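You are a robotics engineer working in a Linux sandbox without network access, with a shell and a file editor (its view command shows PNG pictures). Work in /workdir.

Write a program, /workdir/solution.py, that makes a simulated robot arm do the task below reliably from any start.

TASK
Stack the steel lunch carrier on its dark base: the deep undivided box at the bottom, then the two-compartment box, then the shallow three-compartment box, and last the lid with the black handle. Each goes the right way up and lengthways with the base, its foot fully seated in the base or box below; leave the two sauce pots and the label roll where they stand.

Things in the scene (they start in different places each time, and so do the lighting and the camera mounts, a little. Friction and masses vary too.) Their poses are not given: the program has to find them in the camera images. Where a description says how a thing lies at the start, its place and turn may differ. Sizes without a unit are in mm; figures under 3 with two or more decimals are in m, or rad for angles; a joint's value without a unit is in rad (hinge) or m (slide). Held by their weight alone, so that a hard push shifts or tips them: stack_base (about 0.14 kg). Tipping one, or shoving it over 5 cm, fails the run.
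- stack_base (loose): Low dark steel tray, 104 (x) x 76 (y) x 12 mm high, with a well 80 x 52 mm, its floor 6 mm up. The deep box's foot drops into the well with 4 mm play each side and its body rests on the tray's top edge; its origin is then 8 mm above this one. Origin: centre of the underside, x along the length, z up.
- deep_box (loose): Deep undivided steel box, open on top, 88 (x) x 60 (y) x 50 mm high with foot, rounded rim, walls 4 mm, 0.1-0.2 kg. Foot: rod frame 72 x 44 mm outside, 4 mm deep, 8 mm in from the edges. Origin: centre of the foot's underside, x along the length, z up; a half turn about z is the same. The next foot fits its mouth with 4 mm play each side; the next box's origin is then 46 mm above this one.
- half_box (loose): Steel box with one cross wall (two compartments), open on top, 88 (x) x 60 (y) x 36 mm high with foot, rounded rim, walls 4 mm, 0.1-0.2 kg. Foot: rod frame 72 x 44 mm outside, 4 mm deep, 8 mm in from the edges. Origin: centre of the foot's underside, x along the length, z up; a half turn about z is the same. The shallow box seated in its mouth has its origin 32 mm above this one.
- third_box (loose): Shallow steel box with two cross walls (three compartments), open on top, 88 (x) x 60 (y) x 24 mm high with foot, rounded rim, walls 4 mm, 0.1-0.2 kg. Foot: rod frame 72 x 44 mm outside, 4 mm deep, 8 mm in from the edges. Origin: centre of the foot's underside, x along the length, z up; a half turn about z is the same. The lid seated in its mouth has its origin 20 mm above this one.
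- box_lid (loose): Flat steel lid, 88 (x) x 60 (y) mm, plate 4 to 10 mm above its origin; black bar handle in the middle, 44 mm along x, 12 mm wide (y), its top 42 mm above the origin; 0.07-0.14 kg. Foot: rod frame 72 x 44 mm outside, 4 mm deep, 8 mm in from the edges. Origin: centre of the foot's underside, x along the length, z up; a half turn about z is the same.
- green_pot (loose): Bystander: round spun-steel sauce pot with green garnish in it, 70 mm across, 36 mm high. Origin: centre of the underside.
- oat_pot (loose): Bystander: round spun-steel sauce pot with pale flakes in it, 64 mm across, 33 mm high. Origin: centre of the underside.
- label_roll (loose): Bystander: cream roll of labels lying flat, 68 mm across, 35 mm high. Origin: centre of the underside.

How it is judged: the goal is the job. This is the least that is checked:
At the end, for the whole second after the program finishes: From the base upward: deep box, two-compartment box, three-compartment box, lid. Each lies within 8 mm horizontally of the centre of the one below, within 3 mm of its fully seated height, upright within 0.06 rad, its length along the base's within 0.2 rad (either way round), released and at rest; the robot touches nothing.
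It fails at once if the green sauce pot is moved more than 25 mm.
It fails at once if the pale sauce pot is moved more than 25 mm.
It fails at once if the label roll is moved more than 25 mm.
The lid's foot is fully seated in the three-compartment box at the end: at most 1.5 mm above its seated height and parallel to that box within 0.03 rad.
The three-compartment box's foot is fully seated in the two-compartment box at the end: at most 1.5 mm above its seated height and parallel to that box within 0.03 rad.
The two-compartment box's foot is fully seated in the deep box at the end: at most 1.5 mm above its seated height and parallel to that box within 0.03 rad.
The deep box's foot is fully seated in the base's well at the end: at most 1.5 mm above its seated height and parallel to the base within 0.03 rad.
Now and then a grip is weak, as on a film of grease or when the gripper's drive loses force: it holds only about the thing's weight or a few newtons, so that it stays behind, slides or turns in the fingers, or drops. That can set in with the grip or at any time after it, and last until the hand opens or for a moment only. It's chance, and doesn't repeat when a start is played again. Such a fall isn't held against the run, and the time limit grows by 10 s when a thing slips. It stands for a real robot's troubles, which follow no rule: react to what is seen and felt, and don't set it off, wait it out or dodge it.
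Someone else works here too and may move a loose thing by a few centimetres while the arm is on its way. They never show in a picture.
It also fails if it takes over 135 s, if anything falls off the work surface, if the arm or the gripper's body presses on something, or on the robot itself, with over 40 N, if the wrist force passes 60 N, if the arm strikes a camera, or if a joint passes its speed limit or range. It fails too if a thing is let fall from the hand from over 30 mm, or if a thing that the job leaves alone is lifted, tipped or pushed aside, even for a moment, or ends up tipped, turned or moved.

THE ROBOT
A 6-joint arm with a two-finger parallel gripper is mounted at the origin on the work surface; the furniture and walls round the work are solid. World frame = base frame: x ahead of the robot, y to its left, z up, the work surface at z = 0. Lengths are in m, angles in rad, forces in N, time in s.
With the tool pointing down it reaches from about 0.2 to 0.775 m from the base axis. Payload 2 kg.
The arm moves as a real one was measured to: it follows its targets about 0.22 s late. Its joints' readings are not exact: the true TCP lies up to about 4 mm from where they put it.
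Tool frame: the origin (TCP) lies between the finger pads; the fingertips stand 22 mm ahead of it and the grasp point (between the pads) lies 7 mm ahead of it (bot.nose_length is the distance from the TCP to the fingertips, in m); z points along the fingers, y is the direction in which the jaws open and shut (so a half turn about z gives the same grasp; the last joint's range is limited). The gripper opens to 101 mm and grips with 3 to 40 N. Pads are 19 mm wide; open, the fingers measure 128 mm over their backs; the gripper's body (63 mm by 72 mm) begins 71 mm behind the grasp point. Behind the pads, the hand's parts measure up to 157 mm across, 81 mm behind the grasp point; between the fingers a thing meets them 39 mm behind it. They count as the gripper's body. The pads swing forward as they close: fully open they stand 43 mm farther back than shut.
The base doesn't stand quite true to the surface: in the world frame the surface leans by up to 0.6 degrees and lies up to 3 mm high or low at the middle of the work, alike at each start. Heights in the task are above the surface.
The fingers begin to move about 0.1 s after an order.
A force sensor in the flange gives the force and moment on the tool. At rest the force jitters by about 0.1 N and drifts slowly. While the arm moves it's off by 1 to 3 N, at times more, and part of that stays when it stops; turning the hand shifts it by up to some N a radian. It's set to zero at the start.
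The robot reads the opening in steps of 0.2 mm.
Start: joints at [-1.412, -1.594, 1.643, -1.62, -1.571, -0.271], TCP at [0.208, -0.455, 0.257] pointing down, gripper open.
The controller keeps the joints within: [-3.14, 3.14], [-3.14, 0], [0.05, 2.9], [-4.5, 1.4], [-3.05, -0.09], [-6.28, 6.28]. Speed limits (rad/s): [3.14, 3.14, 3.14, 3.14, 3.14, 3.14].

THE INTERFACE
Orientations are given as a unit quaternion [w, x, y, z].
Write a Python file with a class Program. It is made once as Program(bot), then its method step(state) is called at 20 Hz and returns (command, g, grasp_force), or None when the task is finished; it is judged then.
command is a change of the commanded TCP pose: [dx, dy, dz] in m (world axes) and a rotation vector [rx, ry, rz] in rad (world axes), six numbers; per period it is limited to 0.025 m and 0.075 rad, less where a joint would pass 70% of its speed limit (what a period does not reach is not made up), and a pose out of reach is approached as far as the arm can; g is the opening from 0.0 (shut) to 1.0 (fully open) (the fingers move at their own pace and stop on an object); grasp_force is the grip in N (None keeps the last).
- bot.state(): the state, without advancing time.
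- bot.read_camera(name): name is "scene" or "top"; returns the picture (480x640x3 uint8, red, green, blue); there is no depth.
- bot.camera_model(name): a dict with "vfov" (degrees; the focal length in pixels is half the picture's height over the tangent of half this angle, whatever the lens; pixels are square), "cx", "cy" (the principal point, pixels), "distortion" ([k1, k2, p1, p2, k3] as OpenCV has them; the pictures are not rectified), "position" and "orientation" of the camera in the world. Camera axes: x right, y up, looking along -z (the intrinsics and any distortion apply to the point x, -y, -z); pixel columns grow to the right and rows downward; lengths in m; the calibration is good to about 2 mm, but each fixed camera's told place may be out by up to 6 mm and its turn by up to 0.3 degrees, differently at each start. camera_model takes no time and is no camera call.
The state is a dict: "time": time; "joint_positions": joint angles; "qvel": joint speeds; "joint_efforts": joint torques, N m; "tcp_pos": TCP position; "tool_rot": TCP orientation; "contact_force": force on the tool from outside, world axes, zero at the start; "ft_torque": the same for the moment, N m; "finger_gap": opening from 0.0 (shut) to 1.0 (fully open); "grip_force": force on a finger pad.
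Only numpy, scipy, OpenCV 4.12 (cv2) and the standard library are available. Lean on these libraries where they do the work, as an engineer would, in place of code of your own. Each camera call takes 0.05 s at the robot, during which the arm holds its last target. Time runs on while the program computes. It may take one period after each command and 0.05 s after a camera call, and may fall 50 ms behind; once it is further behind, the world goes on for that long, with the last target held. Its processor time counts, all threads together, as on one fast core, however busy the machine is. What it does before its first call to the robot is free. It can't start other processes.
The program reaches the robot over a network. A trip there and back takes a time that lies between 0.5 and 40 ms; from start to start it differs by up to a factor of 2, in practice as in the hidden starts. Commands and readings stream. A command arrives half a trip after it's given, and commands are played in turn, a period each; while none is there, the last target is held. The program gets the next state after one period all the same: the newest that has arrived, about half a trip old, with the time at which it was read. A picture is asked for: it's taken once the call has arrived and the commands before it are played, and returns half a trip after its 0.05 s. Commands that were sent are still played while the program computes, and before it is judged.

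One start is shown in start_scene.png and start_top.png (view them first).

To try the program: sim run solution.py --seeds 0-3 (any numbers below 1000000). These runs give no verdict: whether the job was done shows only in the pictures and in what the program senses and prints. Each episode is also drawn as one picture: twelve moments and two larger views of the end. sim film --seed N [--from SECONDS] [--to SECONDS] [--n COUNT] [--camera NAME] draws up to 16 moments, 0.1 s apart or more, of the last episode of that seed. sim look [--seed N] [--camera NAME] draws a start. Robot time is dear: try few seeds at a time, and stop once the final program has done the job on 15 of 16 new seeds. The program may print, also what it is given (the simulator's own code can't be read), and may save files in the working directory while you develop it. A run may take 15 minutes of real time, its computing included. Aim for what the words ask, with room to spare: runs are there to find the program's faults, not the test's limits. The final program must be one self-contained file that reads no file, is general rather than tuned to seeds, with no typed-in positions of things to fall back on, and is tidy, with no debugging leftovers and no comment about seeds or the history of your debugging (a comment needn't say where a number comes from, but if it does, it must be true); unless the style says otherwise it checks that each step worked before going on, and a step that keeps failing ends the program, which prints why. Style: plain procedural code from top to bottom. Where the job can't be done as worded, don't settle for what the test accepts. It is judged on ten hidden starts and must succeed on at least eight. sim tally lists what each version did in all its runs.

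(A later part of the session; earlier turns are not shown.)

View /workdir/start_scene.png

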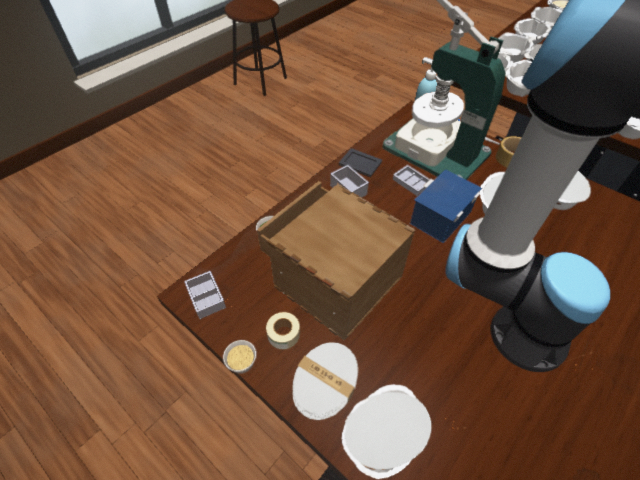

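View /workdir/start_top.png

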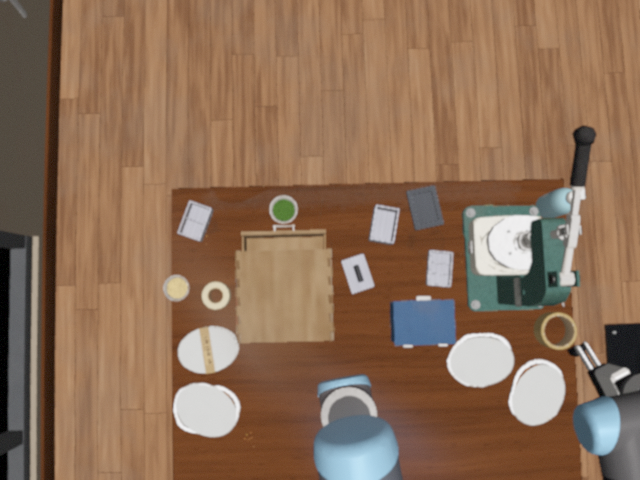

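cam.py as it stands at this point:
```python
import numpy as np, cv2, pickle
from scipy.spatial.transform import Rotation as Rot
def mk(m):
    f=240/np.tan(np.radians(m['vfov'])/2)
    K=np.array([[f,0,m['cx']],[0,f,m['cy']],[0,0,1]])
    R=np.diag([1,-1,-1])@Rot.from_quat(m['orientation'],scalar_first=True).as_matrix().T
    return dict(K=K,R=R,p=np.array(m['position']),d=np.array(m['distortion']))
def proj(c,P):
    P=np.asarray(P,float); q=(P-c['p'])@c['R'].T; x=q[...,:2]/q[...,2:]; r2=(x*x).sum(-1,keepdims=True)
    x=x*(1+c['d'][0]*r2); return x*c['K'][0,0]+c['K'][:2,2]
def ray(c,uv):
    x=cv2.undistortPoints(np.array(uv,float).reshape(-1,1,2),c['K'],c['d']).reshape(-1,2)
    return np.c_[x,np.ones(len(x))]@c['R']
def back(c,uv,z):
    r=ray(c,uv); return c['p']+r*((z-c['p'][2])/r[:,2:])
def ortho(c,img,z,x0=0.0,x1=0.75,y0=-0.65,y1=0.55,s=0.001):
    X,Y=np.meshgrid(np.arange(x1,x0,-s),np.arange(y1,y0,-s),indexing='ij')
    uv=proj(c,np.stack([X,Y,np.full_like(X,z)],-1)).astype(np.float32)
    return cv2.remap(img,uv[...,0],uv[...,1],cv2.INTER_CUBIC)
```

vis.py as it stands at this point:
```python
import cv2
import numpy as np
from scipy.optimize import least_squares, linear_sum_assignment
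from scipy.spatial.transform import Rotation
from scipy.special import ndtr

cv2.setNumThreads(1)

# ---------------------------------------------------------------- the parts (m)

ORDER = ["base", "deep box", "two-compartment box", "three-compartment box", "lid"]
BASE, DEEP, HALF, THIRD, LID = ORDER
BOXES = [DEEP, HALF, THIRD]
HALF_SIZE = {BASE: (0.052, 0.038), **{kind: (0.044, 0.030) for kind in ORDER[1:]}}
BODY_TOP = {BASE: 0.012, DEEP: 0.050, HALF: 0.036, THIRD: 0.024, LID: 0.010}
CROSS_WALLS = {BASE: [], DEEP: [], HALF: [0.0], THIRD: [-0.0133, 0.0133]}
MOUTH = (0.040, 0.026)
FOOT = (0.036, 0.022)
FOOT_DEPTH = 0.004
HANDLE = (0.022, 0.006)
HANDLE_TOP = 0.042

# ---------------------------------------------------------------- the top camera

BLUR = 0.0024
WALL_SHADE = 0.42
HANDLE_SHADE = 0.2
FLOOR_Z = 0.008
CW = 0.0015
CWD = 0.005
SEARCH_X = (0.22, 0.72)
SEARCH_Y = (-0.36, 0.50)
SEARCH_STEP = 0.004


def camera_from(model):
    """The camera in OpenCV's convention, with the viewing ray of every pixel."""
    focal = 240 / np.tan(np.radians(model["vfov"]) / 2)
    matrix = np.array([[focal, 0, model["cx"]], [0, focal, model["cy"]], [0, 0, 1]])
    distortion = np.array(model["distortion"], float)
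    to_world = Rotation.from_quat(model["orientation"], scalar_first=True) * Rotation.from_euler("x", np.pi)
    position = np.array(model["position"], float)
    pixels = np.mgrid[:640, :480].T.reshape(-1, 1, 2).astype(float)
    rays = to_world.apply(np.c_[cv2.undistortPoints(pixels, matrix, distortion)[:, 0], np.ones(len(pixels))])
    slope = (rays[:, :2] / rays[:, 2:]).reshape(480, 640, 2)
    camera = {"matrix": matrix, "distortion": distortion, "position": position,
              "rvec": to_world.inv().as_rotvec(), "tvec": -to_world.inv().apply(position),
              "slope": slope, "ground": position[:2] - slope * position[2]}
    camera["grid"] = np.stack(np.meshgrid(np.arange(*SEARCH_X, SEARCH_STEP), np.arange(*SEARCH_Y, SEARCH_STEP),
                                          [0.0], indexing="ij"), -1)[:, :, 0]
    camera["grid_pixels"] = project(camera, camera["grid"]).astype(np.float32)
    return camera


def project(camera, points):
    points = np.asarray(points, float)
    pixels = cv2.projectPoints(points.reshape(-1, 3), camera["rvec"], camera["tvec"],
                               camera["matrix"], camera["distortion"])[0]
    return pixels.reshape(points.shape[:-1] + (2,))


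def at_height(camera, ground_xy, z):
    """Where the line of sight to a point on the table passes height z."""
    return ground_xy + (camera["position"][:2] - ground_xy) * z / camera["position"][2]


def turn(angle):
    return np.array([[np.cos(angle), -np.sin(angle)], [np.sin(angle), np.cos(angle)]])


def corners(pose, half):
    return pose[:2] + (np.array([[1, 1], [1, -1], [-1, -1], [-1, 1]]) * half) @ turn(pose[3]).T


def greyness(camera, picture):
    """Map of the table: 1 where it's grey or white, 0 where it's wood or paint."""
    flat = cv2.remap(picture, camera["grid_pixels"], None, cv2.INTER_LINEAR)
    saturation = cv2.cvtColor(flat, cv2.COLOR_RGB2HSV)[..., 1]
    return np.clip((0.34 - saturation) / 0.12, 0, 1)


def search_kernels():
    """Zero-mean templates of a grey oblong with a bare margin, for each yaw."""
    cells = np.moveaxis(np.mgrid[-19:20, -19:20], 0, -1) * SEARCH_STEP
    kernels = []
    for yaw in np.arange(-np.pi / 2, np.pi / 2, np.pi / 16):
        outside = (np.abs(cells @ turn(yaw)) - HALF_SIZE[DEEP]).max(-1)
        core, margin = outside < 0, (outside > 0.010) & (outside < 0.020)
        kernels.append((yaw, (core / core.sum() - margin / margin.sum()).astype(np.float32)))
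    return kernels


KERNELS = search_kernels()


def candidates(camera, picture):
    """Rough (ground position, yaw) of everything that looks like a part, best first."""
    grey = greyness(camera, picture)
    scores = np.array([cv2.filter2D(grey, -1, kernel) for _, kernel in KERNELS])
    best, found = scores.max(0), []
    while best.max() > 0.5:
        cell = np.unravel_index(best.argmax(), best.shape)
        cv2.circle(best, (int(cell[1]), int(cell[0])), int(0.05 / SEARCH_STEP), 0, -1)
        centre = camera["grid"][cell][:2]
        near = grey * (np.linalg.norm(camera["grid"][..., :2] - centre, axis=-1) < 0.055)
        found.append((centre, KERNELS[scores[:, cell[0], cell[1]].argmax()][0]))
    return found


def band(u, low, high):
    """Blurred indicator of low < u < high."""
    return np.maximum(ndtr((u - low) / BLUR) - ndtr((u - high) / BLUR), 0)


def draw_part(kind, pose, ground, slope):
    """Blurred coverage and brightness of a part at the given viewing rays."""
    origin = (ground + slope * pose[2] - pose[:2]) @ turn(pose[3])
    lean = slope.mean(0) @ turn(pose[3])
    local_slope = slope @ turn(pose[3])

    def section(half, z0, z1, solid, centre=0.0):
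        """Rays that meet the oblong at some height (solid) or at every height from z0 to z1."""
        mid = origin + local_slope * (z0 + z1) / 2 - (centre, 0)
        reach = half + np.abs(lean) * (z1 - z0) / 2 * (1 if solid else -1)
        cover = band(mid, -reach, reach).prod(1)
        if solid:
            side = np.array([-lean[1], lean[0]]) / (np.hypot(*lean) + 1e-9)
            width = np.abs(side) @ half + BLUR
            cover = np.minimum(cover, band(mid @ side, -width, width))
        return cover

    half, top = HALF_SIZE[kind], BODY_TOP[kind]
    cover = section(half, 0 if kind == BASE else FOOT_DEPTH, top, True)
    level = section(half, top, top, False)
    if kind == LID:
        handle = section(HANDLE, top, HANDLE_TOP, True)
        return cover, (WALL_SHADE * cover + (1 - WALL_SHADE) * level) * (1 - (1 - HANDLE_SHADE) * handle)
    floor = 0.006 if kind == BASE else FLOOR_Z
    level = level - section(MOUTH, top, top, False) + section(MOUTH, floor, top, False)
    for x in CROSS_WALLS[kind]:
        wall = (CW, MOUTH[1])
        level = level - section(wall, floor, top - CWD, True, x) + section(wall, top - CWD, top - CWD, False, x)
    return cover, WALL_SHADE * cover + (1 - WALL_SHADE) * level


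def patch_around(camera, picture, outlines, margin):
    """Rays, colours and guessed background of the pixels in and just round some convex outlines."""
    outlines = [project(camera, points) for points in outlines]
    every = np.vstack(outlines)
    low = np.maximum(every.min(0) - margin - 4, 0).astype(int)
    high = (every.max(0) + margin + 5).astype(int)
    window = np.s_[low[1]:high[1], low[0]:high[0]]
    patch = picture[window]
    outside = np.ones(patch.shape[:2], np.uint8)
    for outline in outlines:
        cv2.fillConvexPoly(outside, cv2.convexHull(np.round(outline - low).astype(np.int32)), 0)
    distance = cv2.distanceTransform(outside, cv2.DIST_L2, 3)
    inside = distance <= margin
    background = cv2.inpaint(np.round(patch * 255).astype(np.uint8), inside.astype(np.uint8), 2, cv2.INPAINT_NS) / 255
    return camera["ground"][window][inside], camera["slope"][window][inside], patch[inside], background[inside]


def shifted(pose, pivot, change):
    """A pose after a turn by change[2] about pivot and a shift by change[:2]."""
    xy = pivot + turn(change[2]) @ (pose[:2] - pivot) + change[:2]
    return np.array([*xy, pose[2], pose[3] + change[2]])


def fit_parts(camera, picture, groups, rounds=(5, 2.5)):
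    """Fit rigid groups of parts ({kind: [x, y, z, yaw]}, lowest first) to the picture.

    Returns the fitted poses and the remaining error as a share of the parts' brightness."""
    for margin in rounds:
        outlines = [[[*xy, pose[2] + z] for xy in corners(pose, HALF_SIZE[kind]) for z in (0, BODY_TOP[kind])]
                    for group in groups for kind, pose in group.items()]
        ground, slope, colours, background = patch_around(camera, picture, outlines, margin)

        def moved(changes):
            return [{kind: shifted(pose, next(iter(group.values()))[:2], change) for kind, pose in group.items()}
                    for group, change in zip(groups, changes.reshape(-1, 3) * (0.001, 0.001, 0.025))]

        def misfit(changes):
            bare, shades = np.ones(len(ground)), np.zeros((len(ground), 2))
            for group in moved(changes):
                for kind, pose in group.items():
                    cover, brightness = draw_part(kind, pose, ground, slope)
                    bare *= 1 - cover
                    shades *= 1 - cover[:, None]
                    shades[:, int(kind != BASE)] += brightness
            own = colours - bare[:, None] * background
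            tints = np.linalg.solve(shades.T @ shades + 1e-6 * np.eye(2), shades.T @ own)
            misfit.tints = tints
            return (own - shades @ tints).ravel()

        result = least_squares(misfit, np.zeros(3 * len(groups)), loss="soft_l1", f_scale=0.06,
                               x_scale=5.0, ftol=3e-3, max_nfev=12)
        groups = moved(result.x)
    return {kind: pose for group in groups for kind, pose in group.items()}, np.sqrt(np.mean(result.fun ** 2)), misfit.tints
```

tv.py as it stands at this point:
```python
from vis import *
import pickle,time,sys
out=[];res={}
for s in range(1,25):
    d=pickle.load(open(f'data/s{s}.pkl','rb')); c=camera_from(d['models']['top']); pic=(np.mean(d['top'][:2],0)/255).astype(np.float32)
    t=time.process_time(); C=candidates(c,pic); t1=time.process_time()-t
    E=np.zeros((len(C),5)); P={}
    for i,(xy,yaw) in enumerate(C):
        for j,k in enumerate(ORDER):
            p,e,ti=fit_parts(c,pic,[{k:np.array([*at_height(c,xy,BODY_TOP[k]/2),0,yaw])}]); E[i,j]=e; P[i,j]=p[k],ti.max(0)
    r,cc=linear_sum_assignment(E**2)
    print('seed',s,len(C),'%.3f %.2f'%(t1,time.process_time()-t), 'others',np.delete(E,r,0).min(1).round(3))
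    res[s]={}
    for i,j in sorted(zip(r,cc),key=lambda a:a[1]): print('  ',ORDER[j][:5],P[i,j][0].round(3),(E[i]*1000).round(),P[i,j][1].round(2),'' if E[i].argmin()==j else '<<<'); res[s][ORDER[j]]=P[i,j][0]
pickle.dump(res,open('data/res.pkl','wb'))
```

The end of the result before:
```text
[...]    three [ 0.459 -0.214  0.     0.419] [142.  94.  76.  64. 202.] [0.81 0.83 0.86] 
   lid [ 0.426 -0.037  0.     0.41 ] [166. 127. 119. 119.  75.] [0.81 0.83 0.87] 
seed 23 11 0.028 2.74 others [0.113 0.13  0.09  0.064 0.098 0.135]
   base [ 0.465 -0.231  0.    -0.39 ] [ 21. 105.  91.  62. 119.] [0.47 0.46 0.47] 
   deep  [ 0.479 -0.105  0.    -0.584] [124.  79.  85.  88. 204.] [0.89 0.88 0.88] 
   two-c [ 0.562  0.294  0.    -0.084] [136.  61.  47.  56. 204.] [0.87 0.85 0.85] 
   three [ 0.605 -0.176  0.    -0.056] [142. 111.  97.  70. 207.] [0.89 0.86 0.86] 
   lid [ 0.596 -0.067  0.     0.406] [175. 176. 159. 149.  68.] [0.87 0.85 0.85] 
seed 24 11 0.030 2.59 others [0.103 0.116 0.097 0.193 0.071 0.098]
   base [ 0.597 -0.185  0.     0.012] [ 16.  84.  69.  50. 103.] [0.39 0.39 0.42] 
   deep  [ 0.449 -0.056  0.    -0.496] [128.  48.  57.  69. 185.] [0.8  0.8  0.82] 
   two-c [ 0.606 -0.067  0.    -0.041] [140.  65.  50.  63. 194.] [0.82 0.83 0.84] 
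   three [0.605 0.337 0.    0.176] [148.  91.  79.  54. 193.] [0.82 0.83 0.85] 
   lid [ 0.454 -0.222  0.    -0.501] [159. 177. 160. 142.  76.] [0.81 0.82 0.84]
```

```bash
cd /workdir; cat > tr.py <<'E'
import vis, pickle
from vis import *
res=pickle.load(open('data/res.pkl','rb')); rows=[]
for s in (1,8,12,22,23):
    d=pickle.load(open(f'data/s{s}.pkl','rb')); c=camera_from(d['models']['top']); pic=(np.mean(d['top'][:2],0)/255).astype(np.float32); row=[]
    for k in ORDER[1:]:
        p,e,ti=fit_parts(c,pic,[{k:res[s][k]}]); p=p[k]; u,v=project(c,p[:3]).astype(int); w=np.s_[v-24:v+24,u-22:u+22]
        cov,b=draw_part(k,p,c['ground'][w].reshape(-1,2),c['slope'][w].reshape(-1,2))
        m=((1-cov)[:,None]*np.array([.5,.3,.16])+b[:,None]*ti[1]).reshape(48,44,3)
        row+= [pic[w],m]
    rows.append(np.hstack(row))
cv2.imwrite('a.png',cv2.resize((np.vstack(rows).clip(0,1)*255).astype(np.uint8)[...,::-1],None,fx=5,fy=5,interpolation=cv2.INTER_NEAREST))
E
python3 tr.py
```

View /workdir/a.png

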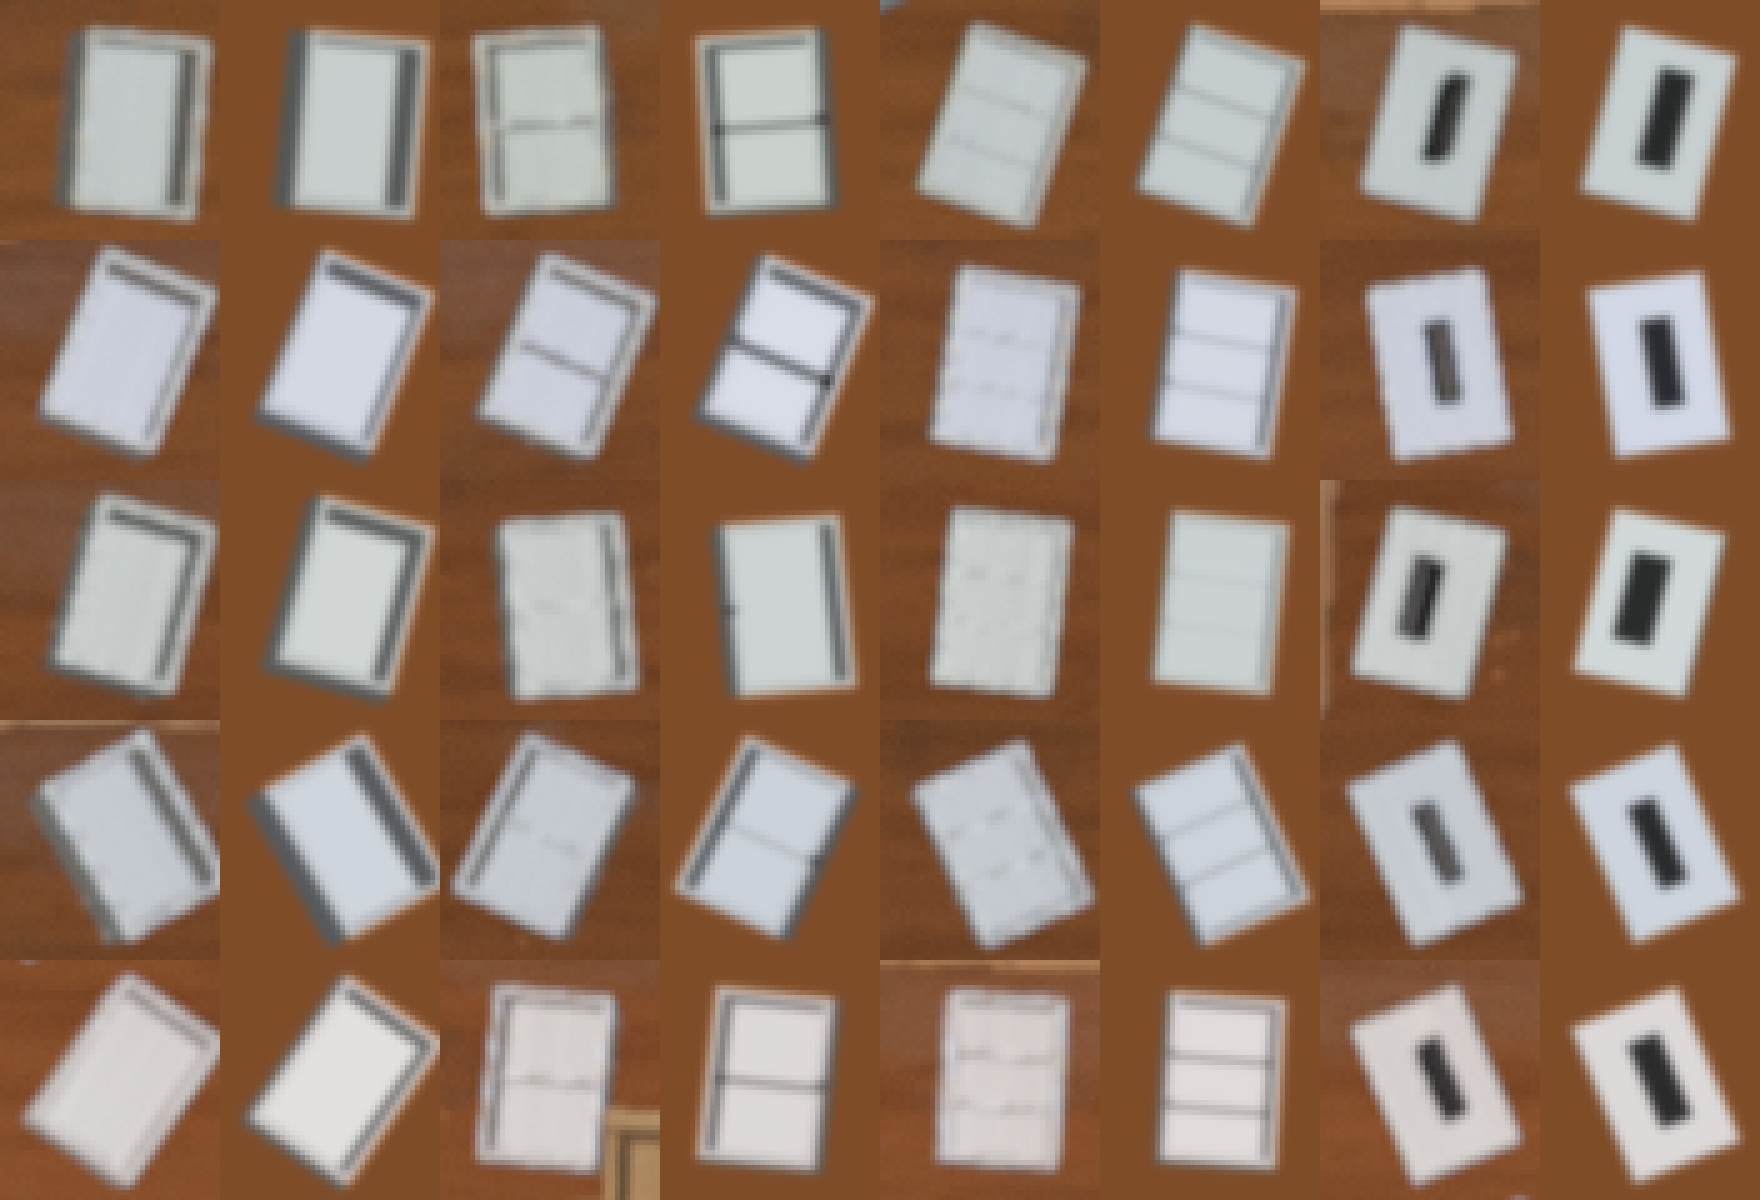

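```bash
cd /workdir; python3 - <<'E'
s=open('vis.py').read()
s=s.replace("np.round(patch * 255).astype(np.uint8), inside.astype(np.uint8), 2, cv2.INPAINT_NS) / 255","np.round(patch * 255).astype(np.uint8), inside.astype(np.uint8), 2, cv2.INPAINT_NS) / 255")
s=s.replace("patch[inside], background[inside]","patch[inside] ** GAMMA, background[inside] ** GAMMA").replace("BLUR = ","GAMMA = 2.2\nBLUR = ")
s=s.replace("return (own - shades @ tints).ravel()","return ((own - shades @ tints) / GAMMA * (colours.mean(1, keepdims=True) + 0.05) ** (1 / GAMMA - 1)).ravel()")
open('vis.py','w').write(s)
E
cat > tune.py <<'E'
import vis, pickle
from vis import *
from multiprocessing import Pool
res=pickle.load(open('data/res.pkl','rb')); D=[]
for s in (1,2,3,4,5,8,9,12,14,16,18,20,22,23):
    d=pickle.load(open(f'data/s{s}.pkl','rb')); c=camera_from(d['models']['top']); pic=(np.mean(d['top'][:2],0)/255).astype(np.float32)
    D+=[(c,pic,k,res[s][k]) for k in ORDER]
N=['GAMMA','BLUR','WALL_SHADE','HANDLE_SHADE','FLOOR_Z','CW','CWD']; x0=np.array([2.2,.0024,.17,.05,.008,.0015,.005]); sc=np.array([1,.001,.1,.1,.005,.002,.005])
def one(a):
    i,x=a
    for n,v in zip(N,x): setattr(vis,n,v)
    c,pic,k,p=D[i]; return fit_parts(c,pic,[{k:p}],(2.5,2.5))[1]
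P=Pool(4)
def f(z): return np.array(P.map(one,[(i,x0+z*sc) for i in range(len(D))]))
from scipy.optimize import minimize
print(f(np.zeros(7)).reshape(-1,5).mean(0))
r=minimize(lambda z:(f(z)**2).mean(),np.zeros(7),method='COBYQA',options=dict(maxfev=90,initial_tr_radius=.4))
print(dict(zip(N,(x0+r.x*sc).round(4)))); print((f(r.x).reshape(-1,5)*1000).round())
E
time OMP_NUM_THREADS=1 OPENBLAS_NUM_THREADS=1 python3 tune.py
```

```text
[0.00963068 0.02212985 0.02331373 0.02074992 0.02478395]
{'GAMMA': np.float64(2.8679), 'BLUR': np.float64(0.0023), 'WALL_SHADE': np.float64(0.1188), 'HANDLE_SHADE': np.float64(0.0415), 'FLOOR_Z': np.float64(0.0087), 'CW': np.float64(0.0001), 'CWD': np.float64(0.01)}
[[12. 19. 20. 19. 22.]
 [ 8. 18. 19. 20. 16.]
 [ 9. 15. 17. 15. 19.]
 [ 6. 13. 18. 21. 21.]
 [ 8. 14. 12. 11. 18.]
 [ 7. 15. 17. 14. 15.]
 [ 6. 12. 14. 13. 20.]
 [ 6. 13. 16. 13. 17.]
 [11. 18. 15. 18. 19.]
 [ 7. 14. 18. 12. 14.]
 [12. 19. 20. 19. 21.]
 [10. 21. 15. 19. 24.]
 [ 8. 20. 12. 17. 13.]
 [11. 29. 23. 29. 20.]]

real	0m44.063s
user	2m36.724s
sys	0m0.457s
```

```bash
cd /workdir; python3 - <<'E'
s=open('vis.py').read()
s=s.replace("half, top = HALF_SIZE[kind], BODY_TOP[kind]","half, top = HALF_SIZE[kind], BODY_TOP[kind] - (RIM if kind in BOXES else 0)").replace("BLUR = ","RIM = 0.002\nBLUR = ")
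s=s.replace("wall = (CW, MOUTH[1])","wall = (CW, MOUTH[1] - 0.003)")
open('vis.py','w').write(s)
s=open('tune.py').read()
s=s.replace("'GAMMA'","'RIM'").replace("[2.2,.0024,.17,.05,.008,.0015,.005]","[.002,.0023,.17,.05,.008,.001,.005]").replace("sc=np.array([1,","sc=np.array([.003,")
open('tune.py','w').write(s)
E
time OMP_NUM_THREADS=1 OPENBLAS_NUM_THREADS=1 python3 tune.py
```

```text
[0.00960409 0.02223937 0.02068487 0.02061771 0.0257388 ]
{'RIM': np.float64(-0.0006), 'BLUR': np.float64(0.0024), 'WALL_SHADE': np.float64(0.232), 'HANDLE_SHADE': np.float64(0.0932), 'FLOOR_Z': np.float64(0.0089), 'CW': np.float64(0.0006), 'CWD': np.float64(0.0083)}
[[13. 20. 19. 14. 25.]
 [ 9. 21. 20. 19. 17.]
 [ 9. 12. 15. 13. 22.]
 [ 7. 20. 22. 22. 24.]
 [ 9. 18. 15. 16. 23.]
 [ 7. 19. 18. 19. 18.]
 [ 7. 19. 17. 18. 25.]
 [ 7. 19. 20. 17. 23.]
 [12. 22. 15. 18. 19.]
 [ 8. 23. 20. 17. 17.]
 [13. 20. 15. 14. 22.]
 [11. 19. 15. 19. 27.]
 [ 9. 24. 17. 23. 19.]
 [13. 34. 22. 32. 24.]]

real	0m45.686s
user	2m41.256s
sys	0m0.471s
```

```bash
cd /workdir; sed -i 's/^RIM = .*/RIM = 0.0/; s/^WALL_SHADE = .*/WALL_SHADE = 0.22/; s/^HANDLE_SHADE = .*/HANDLE_SHADE = 0.08/; s/^CW = .*/CW = 0.001/; s/^CWD = .*/CWD = 0.008/' vis.py
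sed -i 's/found.append((centre, KERNELS\[scores\[:, cell\[0\], cell\[1\]\].argmax()\]\[0\]))/found.append((centre, KERNELS[scores[:, cell[0], cell[1]].argmax()][0], scores[:, cell[0], cell[1]].max()))/' vis.py
sed -i 's/for i,(xy,yaw) in/for i,(xy,yaw,sc) in/; s/.min(1).round(3))/.min(1).round(3), np.delete([a[2] for a in C],r).round(2))/; s/print(.  .,ORDER\[j\]\[:5\],/print("  ",ORDER[j][:5],round(C[i][2],2),/' tv.py
OMP_NUM_THREADS=1 OPENBLAS_NUM_THREADS=1 python3 tv.py | grep -v '^   lid\|^   base'; OMP_NUM_THREADS=1 python3 tv.py | grep '^   lid\|^   base' | head -48
```

```text
seed 1 11 0.030 3.29 others [0.099 0.112 0.076 0.068 0.092 0.166] [0.81 0.79 0.63 0.56 0.55 0.53]
   deep  0.97 [ 0.446 -0.234  0.    -0.123] [144.  18.  42.  77. 156.] [0.55 0.58 0.57] 
   two-c 1.0 [0.557 0.381 0.    0.058] [139.  42.  20.  35. 116.] [0.55 0.59 0.55] 
   three 1.0 [ 0.468 -0.112  0.    -0.349] [159.  46.  29.  13.  94.] [0.54 0.58 0.58] 
seed 2 11 0.031 2.82 others [0.102 0.109 0.167 0.078 0.076 0.075] [0.75 0.68 0.57 0.57 0.56 0.53]
   deep  1.0 [ 0.564 -0.164  0.    -0.489] [136.  23.  40.  56. 127.] [0.63 0.63 0.64] 
   two-c 1.0 [ 0.481 -0.223  0.    -0.566] [141.  47.  23.  38. 112.] [0.64 0.64 0.65] 
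   three 1.0 [0.572 0.383 0.    0.056] [165.  58.  38.  18. 111.] [0.62 0.62 0.63] 
seed 3 11 0.031 2.68 others [0.101 0.082 0.104 0.073 0.086 0.202] [0.76 0.72 0.71 0.59 0.59 0.56]
   deep  1.0 [ 0.578 -0.074  0.    -0.555] [156.  11.  36.  52. 120.] [0.69 0.66 0.7 ] 
   two-c 1.0 [0.518 0.356 0.    0.216] [161.  36.  14.  39. 125.] [0.69 0.66 0.7 ] 
   three 1.0 [ 0.606 -0.196  0.     0.57 ] [164.  62.  36.  14. 113.] [0.68 0.65 0.7 ] 
seed 4 11 0.028 2.64 others [0.099 0.108 0.076 0.198 0.079 0.096] [0.72 0.7  0.62 0.57 0.54 0.51]
   deep  1.0 [ 0.563 -0.227  0.    -0.404] [131.  18.  44.  69. 142.] [0.53 0.52 0.58] 
   two-c 1.0 [ 0.434 -0.242  0.     0.048] [145.  42.  22.  35. 122.] [0.52 0.51 0.58] 
   three 1.0 [ 0.61  -0.028  0.     0.055] [137.  50.  39.  22.  87.] [0.52 0.51 0.57] 
seed 5 12 0.029 3.21 others [0.099 0.111 0.154 0.159 0.086 0.086 0.1  ] [0.69 0.64 0.6  0.59 0.58 0.56 0.54]
   deep  1.0 [ 0.439 -0.063  0.    -0.653] [138.  17.  32.  44. 102.] [0.51 0.5  0.57] 
   two-c 1.0 [ 0.593 -0.026  0.    -0.237] [136.  31.  14.  35.  91.] [0.51 0.5  0.57] 
   three 1.0 [ 0.539 -0.145  0.     0.302] [152.  49.  29.  16.  94.] [0.51 0.5  0.57] 
seed 6 12 0.032 3.15 others [0.09  0.051 0.104 0.067 0.144 0.073 0.078] [0.7  0.68 0.67 0.58 0.58 0.53 0.51]
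   deep  1.0 [ 0.431 -0.027  0.    -0.159] [142.  15.  24.  34.  93.] [0.56 0.54 0.59] 
   two-c 1.0 [ 0.576 -0.196  0.     0.302] [130.  37.  19.  31. 115.] [0.57 0.55 0.6 ] 
   three 1.0 [ 0.45  -0.233  0.     0.341] [137.  55.  35.  18.  98.] [0.57 0.55 0.6 ] 
seed 7 11 0.028 3.05 others [0.098 0.112 0.076 0.203 0.081 0.099] [0.73 0.71 0.61 0.57 0.55 0.55]
   deep  1.0 [ 0.453 -0.171  0.     0.384] [136.  19.  39.  67. 139.] [0.52 0.53 0.53] 
   two-c 1.0 [ 0.588 -0.238  0.    -0.38 ] [126.  43.  15.  46. 117.] [0.51 0.52 0.52] 
   three 1.0 [ 0.557  0.327  0.    -0.01 ] [148.  49.  33.  21.  94.] [0.51 0.52 0.52] 
seed 8 11 0.029 2.68 others [0.078 0.102 0.109 0.086 0.161 0.074] [0.71 0.67 0.63 0.6  0.57 0.57]
   deep  1.0 [ 0.6   -0.089  0.    -0.406] [158.  18.  44.  61. 129.] [0.62 0.65 0.72] 
   two-c 1.0 [ 0.589 -0.229  0.    -0.422] [149.  51.  19.  50. 126.] [0.63 0.65 0.72] 
   three 1.0 [ 0.439 -0.201  0.    -0.205] [177.  60.  37.  20. 110.] [0.62 0.64 0.71] 
seed 9 12 0.030 3.46 others [0.098 0.107 0.08  0.159 0.068 0.107 0.075] [0.74 0.66 0.59 0.59 0.54 0.54 0.53]
   deep  1.0 [ 0.495 -0.1    0.     0.581] [147.  18.  36.  58. 126.] [0.56 0.59 0.62] 
   two-c 1.0 [ 0.468 -0.223  0.    -0.343] [144.  40.  19.  38. 116.] [0.56 0.59 0.62] 
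   three 1.0 [ 0.604 -0.189  0.     0.27 ] [154.  58.  38.  18. 105.] [0.56 0.59 0.62] 
seed 10 10 0.030 2.29 others [0.093 0.097 0.074 0.161 0.077] [0.76 0.7  0.55 0.54 0.53]
   deep  0.94 [ 0.576 -0.236  0.     0.329] [141.  13.  40.  76. 161.] [0.61 0.63 0.7 ] 
   two-c 1.0 [ 0.594 -0.031  0.    -0.155] [147.  32.  14.  31.  99.] [0.6  0.62 0.69] 
   three 1.0 [0.6   0.392 0.    0.412] [144.  60.  46.  17. 101.] [0.61 0.61 0.62] 
seed 11 12 0.032 3.29 others [0.098 0.112 0.079 0.073 0.148 0.059 0.061] [0.77 0.76 0.62 0.59 0.56 0.52 0.51]
   deep  1.0 [ 0.468 -0.191  0.    -0.357] [138.  43.  49.  61. 133.] [0.67 0.67 0.69] 
   two-c 1.0 [0.585 0.374 0.    0.234] [164.  42.  19.  51. 132.] [0.64 0.65 0.67] 
   three 1.0 [ 0.598 -0.167  0.     0.489] [171.  65.  41.  20. 109.] [0.64 0.65 0.67] 
seed 12 11 0.027 2.83 others [0.097 0.105 0.085 0.083 0.152 0.078] [0.75 0.71 0.63 0.6  0.56 0.55]
   deep  1.0 [ 0.596 -0.204  0.    -0.254] [144.  18.  46.  72. 149.] [0.59 0.62 0.61] 
   two-c 1.0 [ 0.445 -0.215  0.     0.11 ] [155.  38.  21.  35. 121.] [0.59 0.62 0.61] 
   three 1.0 [ 0.428 -0.049  0.    -0.1  ] [177.  32.  19.  17.  89.] [0.59 0.62 0.61] 
seed 13 13 0.029 3.33 others [0.093 0.102 0.146 0.151 0.096 0.046 0.069 0.104] [0.73 0.65 0.59 0.55 0.52 0.52 0.51 0.51]
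   deep  1.0 [ 0.495 -0.051  0.    -0.722] [151.  17.  32.  44. 103.] [0.6  0.64 0.64] 
   two-c 1.0 [ 0.615 -0.191  0.     0.424] [140.  43.  22.  33. 125.] [0.61 0.65 0.64] 
   three 1.0 [ 0.479 -0.186  0.    -0.12 ] [161.  53.  32.  16. 104.] [0.6  0.64 0.64] 
seed 14 11 0.030 3.05 others [0.099 0.107 0.077 0.065 0.126 0.162] [0.79 0.76 0.59 0.56 0.54 0.53]
   deep  1.0 [0.529 0.401 0.    0.406] [135.  22.  44.  67. 144.] [0.59 0.58 0.6 ] 
   two-c 1.0 [ 0.581 -0.039  0.    -0.418] [149.  33.  15.  35.  94.] [0.58 0.57 0.62] 
   three 1.0 [ 0.569 -0.144  0.     0.013] [158.  53.  34.  17. 103.] [0.58 0.57 0.62] 
seed 15 13 0.031 3.65 others [0.092 0.098 0.176 0.054 0.063 0.076 0.07  0.105] [0.68 0.64 0.58 0.56 0.56 0.53 0.53 0.52]
   deep  0.99 [ 0.592  0.334  0.    -0.06 ] [131.  25.  42.  67. 143.] [0.6  0.6  0.63] 
   two-c 1.0 [ 0.468 -0.139  0.     0.398] [150.  30.  18.  31. 109.] [0.59 0.6  0.63] 
   three 1.0 [ 0.545 -0.216  0.     0.446] [154.  59.  36.  17. 105.] [0.59 0.59 0.62] 
seed 16 12 0.028 3.14 others [0.082 0.101 0.097 0.076 0.157 0.08  0.108] [0.72 0.71 0.68 0.63 0.58 0.55 0.54]
   deep  1.0 [0.592 0.363 0.    0.585] [152.  21.  53.  76. 146.] [0.59 0.64 0.63] 
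   two-c 1.0 [ 0.569 -0.192  0.     0.086] [151.  41.  20.  41. 126.] [0.59 0.64 0.63] 
   three 0.96 [ 0.434 -0.177  0.     0.827] [165.  49.  33.  17.  99.] [0.59 0.64 0.63] 
seed 17 12 0.029 2.73 others [0.095 0.103 0.071 0.147 0.176 0.052 0.045] [0.7  0.67 0.6  0.55 0.55 0.51 0.51]
   deep  1.0 [0.584 0.357 0.    0.133] [127.  20.  43.  65. 135.] [0.48 0.49 0.52] 
   two-c 1.0 [ 0.451 -0.222  0.     0.128] [129.  36.  17.  31. 116.] [0.48 0.49 0.53] 
   three 1.0 [ 0.437 -0.062  0.    -0.558] [138.  33.  21.  11.  82.] [0.47 0.48 0.53] 
seed 18 10 0.028 2.48 others [0.1   0.112 0.066 0.079 0.201] [0.79 0.75 0.55 0.55 0.52]
   deep  1.0 [0.586 0.386 0.    0.208] [148.  18.  49.  79. 160.] [0.61 0.65 0.65] 
   two-c 1.0 [ 0.435 -0.034  0.     0.398] [168.  23.  14.  21.  95.] [0.61 0.65 0.68] 
   three 0.99 [ 0.568  0.005  0.    -0.305] [173.  40.  32.  14.  83.] [0.6  0.64 0.66] 
seed 19 10 0.028 2.45 others [0.092 0.101 0.143 0.073 0.074] [0.67 0.6  0.59 0.54 0.53]
   deep  1.0 [ 0.611 -0.077  0.     0.087] [150.  23.  43.  63. 133.] [0.6  0.62 0.63] 
   two-c 1.0 [ 0.61  -0.204  0.    -0.097] [151.  43.  20.  45. 126.] [0.61 0.62 0.63] 
   three 1.0 [ 0.486 -0.188  0.     0.338] [166.  53.  30.  15. 102.] [0.6  0.62 0.63] 
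seed 20 14 0.030 3.91 others [0.098 0.114 0.049 0.059 0.034 0.169 0.097 0.061 0.067] [0.8  0.79 0.74 0.65 0.56 0.54 0.54 0.52 0.51]
   deep  0.93 [ 0.587 -0.239  0.     0.685] [115.  21.  37.  63. 145.] [0.62 0.58 0.58] 
   two-c 1.0 [ 0.452 -0.18   0.    -0.231] [131.  33.  17.  32. 115.] [0.62 0.59 0.59] 
   three 1.0 [ 0.436 -0.047  0.     0.413] [176.  31.  20.  19.  94.] [0.66 0.64 0.65] 
seed 21 11 0.031 2.85 others [0.091 0.095 0.136 0.071 0.074 0.075] [0.73 0.66 0.57 0.55 0.54 0.54]
   deep  1.0 [ 0.607 -0.175  0.    -0.51 ] [126.  19.  47.  67. 130.] [0.48 0.48 0.51] 
   two-c 1.0 [ 0.595 -0.041  0.     0.175] [122.  27.  18.  32.  91.] [0.48 0.47 0.5 ] 
   three 1.0 [ 0.475 -0.103  0.     0.18 ] [136.  35.  21.  19.  85.] [0.48 0.48 0.5 ] 
seed 22 12 0.030 3.12 others [0.082 0.1   0.106 0.077 0.155 0.069 0.109] [0.71 0.7  0.68 0.6  0.58 0.56 0.52]
   deep  0.95 [ 0.603 -0.235  0.     0.519] [137.  25.  42.  73. 153.] [0.58 0.61 0.65] 
   two-c 1.0 [ 0.593  0.338  0.    -0.417] [157.  36.  18.  34. 121.] [0.58 0.6  0.65] 
   three 1.0 [ 0.459 -0.214  0.     0.421] [168.  57.  37.  24. 104.] [0.58 0.61 0.65] 
seed 23 11 0.029 2.74 others [0.099 0.113 0.064 0.051 0.083 0.124] [0.81 0.79 0.67 0.62 0.6  0.52]
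   deep  1.0 [ 0.48  -0.105  0.    -0.583] [143.  36.  39.  47. 112.] [0.72 0.69 0.68] 
   two-c 1.0 [ 0.562  0.294  0.    -0.082] [153.  36.  21.  39. 117.] [0.69 0.65 0.64] 
   three 1.0 [ 0.605 -0.176  0.    -0.057] [162.  69.  53.  34. 108.] [0.71 0.66 0.65] 
seed 24 11 0.029 2.74 others [0.088 0.099 0.078 0.198 0.052 0.072] [0.68 0.65 0.6  0.57 0.56 0.55]
   deep  1.0 [ 0.449 -0.056  0.    -0.496] [144.  17.  29.  42. 103.] [0.58 0.58 0.59] 
   two-c 1.0 [ 0.606 -0.067  0.    -0.042] [159.  44.  23.  41. 108.] [0.6  0.6  0.63] 
   three 1.0 [0.605 0.338 0.    0.177] [173.  60.  44.  23. 101.] [0.6  0.6  0.62] 
   base 0.97 [ 0.57  -0.023  0.     0.455] [12. 43. 39. 21. 56.] [0.17 0.2  0.22] 
   lid 0.99 [ 0.604 -0.178  0.    -0.283] [190. 203. 197. 195.  25.] [0.55 0.59 0.59] 
   base 0.99 [ 0.435 -0.043  0.    -0.409] [ 9. 45. 38. 32. 50.] [0.15 0.16 0.19] 
   lid 1.0 [ 0.573 -0.031  0.    -0.256] [196. 176. 167. 166.  17.] [0.62 0.63 0.64] 
   base 0.92 [ 0.481 -0.254  0.     0.085] [ 9. 55. 49. 41. 62.] [0.18 0.18 0.2 ] 
   lid 1.0 [ 0.475 -0.123  0.    -0.398] [196. 172. 164. 160.  24.] [0.7  0.67 0.73] 
   base 0.99 [ 0.451 -0.095  0.    -0.423] [ 7. 42. 39. 26. 48.] [0.13 0.15 0.15] 
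   lid 1.0 [0.569 0.395 0.    0.11 ] [185. 190. 184. 182.  24.] [0.52 0.51 0.57] 
   base 0.98 [ 0.53   0.393  0.    -0.218] [ 9. 46. 41. 35. 48.] [0.11 0.12 0.14] 
   lid 0.92 [ 0.454 -0.245  0.    -0.522] [176. 169. 160. 158.  25.] [0.52 0.51 0.59] 
   base 0.97 [ 0.572  0.303  0.    -0.124] [20. 42. 34. 27. 46.] [0.14 0.12 0.14] 
   lid 1.0 [ 0.605 -0.021  0.     0.048] [178. 145. 140. 136.  20.] [0.57 0.55 0.6 ] 
   base 0.95 [ 0.59  -0.107  0.    -0.271] [ 7. 42. 38. 23. 48.] [0.13 0.13 0.15] 
   lid 1.0 [ 0.475 -0.037  0.     0.731] [159. 133. 129. 127.  17.] [0.5  0.51 0.51] 
   base 0.94 [0.568 0.36  0.    0.286] [ 7. 45. 38. 28. 46.] [0.12 0.13 0.16] 
   lid 0.99 [ 0.467 -0.045  0.     0.138] [204. 168. 163. 162.  19.] [0.62 0.64 0.72] 
   base 0.94 [ 0.602 -0.011  0.     0.277] [ 7. 40. 37. 22. 42.] [0.12 0.13 0.15] 
   lid 1.0 [0.594 0.377 0.    0.227] [189. 186. 178. 175.  26.] [0.56 0.59 0.62] 
   base 0.98 [ 0.448 -0.165  0.    -0.351] [ 9. 62. 55. 47. 66.] [0.2  0.22 0.25] 
   lid 0.99 [ 0.429 -0.029  0.     0.54 ] [183. 159. 156. 155.  15.] [0.6  0.62 0.7 ] 
   base 0.96 [ 0.44  -0.04   0.    -0.473] [10. 40. 34. 27. 49.] [0.16 0.16 0.19] 
   lid 1.0 [ 0.605 -0.042  0.    -0.049] [223. 216. 209. 209.  25.] [0.66 0.66 0.69] 
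   base 0.97 [ 0.59  -0.08   0.    -0.323] [ 7. 36. 34. 23. 40.] [0.12 0.13 0.15] 
   lid 1.0 [ 0.56   0.403  0.    -0.209] [214. 212. 212. 209.  24.] [0.61 0.64 0.63] 
   base 0.96 [ 0.576  0.393  0.    -0.239] [ 8. 53. 48. 38. 57.] [0.16 0.16 0.18] 
   lid 1.0 [ 0.622 -0.077  0.    -0.002] [186. 174. 166. 164.  22.] [0.61 0.65 0.65] 
   base 0.83 [ 0.465 -0.251  0.     0.368] [12. 48. 37. 26. 49.] [0.13 0.14 0.15] 
   lid 1.0 [ 0.444 -0.11   0.    -0.465] [192. 178. 173. 173.  19.] [0.58 0.58 0.63] 
   base 0.98 [ 0.583 -0.06   0.    -0.455] [ 6. 33. 33. 23. 39.] [0.13 0.13 0.15] 
   lid 1.0 [ 0.428 -0.043  0.     0.759] [169. 124. 118. 118.  25.] [0.59 0.6  0.63] 
   base 0.97 [ 0.56  -0.072  0.    -0.153] [ 8. 40. 32. 27. 43.] [0.13 0.13 0.15] 
   lid 1.0 [ 0.431 -0.053  0.    -0.036] [192. 168. 163. 163.  18.] [0.58 0.63 0.63] 
   base 0.97 [ 0.605 -0.066  0.    -0.136] [19. 41. 34. 28. 42.] [0.12 0.12 0.14] 
   lid 1.0 [ 0.584 -0.194  0.    -0.387] [157. 162. 154. 150.  22.] [0.48 0.49 0.54] 
   base 0.99 [ 0.612 -0.193  0.    -0.416] [13. 52. 49. 38. 54.] [0.17 0.18 0.18] 
   lid 1.0 [ 0.462 -0.196  0.     0.379] [206. 212. 209. 206.  23.] [0.61 0.65 0.66] 
   base 0.98 [ 0.564  0.331  0.    -0.437] [ 8. 50. 42. 33. 52.] [0.16 0.16 0.17] 
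   lid 0.99 [ 0.468 -0.085  0.     0.34 ] [194. 174. 173. 171.  16.] [0.6  0.62 0.64] 
   base 0.98 [ 0.595 -0.111  0.     0.025] [11. 47. 44. 28. 53.] [0.17 0.18 0.17] 
   lid 1.0 [ 0.554  0.331  0.    -0.43 ] [220. 228. 226. 225.  26.] [0.66 0.64 0.65] 
   base 0.98 [ 0.476 -0.229  0.    -0.411] [ 7. 50. 43. 33. 53.] [0.13 0.14 0.16] 
   lid 1.0 [ 0.588  0.322  0.    -0.061] [148. 145. 139. 136.  21.] [0.47 0.47 0.49] 
   base 0.95 [ 0.566 -0.085  0.     0.15 ] [ 9. 48. 37. 22. 48.] [0.14 0.16 0.18] 
   lid 1.0 [ 0.426 -0.037  0.     0.411] [192. 147. 142. 143.  21.] [0.59 0.62 0.66] 
   base 0.99 [ 0.465 -0.231  0.    -0.391] [13. 60. 53. 39. 59.] [0.19 0.18 0.18] 
   lid 1.0 [ 0.596 -0.067  0.     0.405] [207. 221. 212. 213.  24.] [0.69 0.65 0.64] 
   base 0.94 [ 0.611 -0.185  0.     0.008] [33. 46. 39. 28. 50.] [0.13 0.12 0.13] <<<
   lid 1.0 [ 0.453 -0.222  0.    -0.499] [183. 184. 177. 175.  25.] [0.59 0.59 0.61]
```

```bash
cd /workdir; cat > tr.py <<'E'
import vis, pickle
from vis import *
res=pickle.load(open('data/res.pkl','rb')); row=[]
for s,k in ((11,DEEP),(11,THIRD),(23,DEEP),(23,THIRD),(24,BASE),(6,BASE),(17,BASE),(14,BASE)):
    d=pickle.load(open(f'data/s{s}.pkl','rb')); c=camera_from(d['models']['top']); pic=(np.mean(d['top'][:2],0)/255).astype(np.float32)
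    p,e,ti=fit_parts(c,pic,[{k:res[s][k]}]); p=p[k]; u,v=project(c,p[:3]).astype(int); w=np.s_[v-28:v+28,u-26:u+26]
    cov,b=draw_part(k,p,c['ground'][w].reshape(-1,2),c['slope'][w].reshape(-1,2))
    m=((1-cov)[:,None]*np.array([.5,.3,.16])**2.2+b[:,None]*ti.max(0)).reshape(56,52,3).clip(0,1)**(1/2.2)
    row+= [pic[w],m]
cv2.imwrite('a.png',cv2.resize((np.vstack([np.hstack(row[:8]),np.hstack(row[8:])]).clip(0,1)*255).astype(np.uint8)[...,::-1],None,fx=4,fy=4,interpolation=cv2.INTER_NEAREST))
o=[]
for s in range(1,25):
    d=pickle.load(open(f'data/s{s}.pkl','rb')); import cam; c=cam.mk(d['models']['top']); o.append(cam.ortho(c,d['top'][0][...,::-1].copy(),0.,.2,.72,-.55,.5,.001))
cv2.imwrite('b.png',np.vstack([np.mean(o,0),np.std(o,0)*3]).clip(0,255).astype(np.uint8))
E
python3 tr.py
```

View /workdir/a.png

View /workdir/b.png

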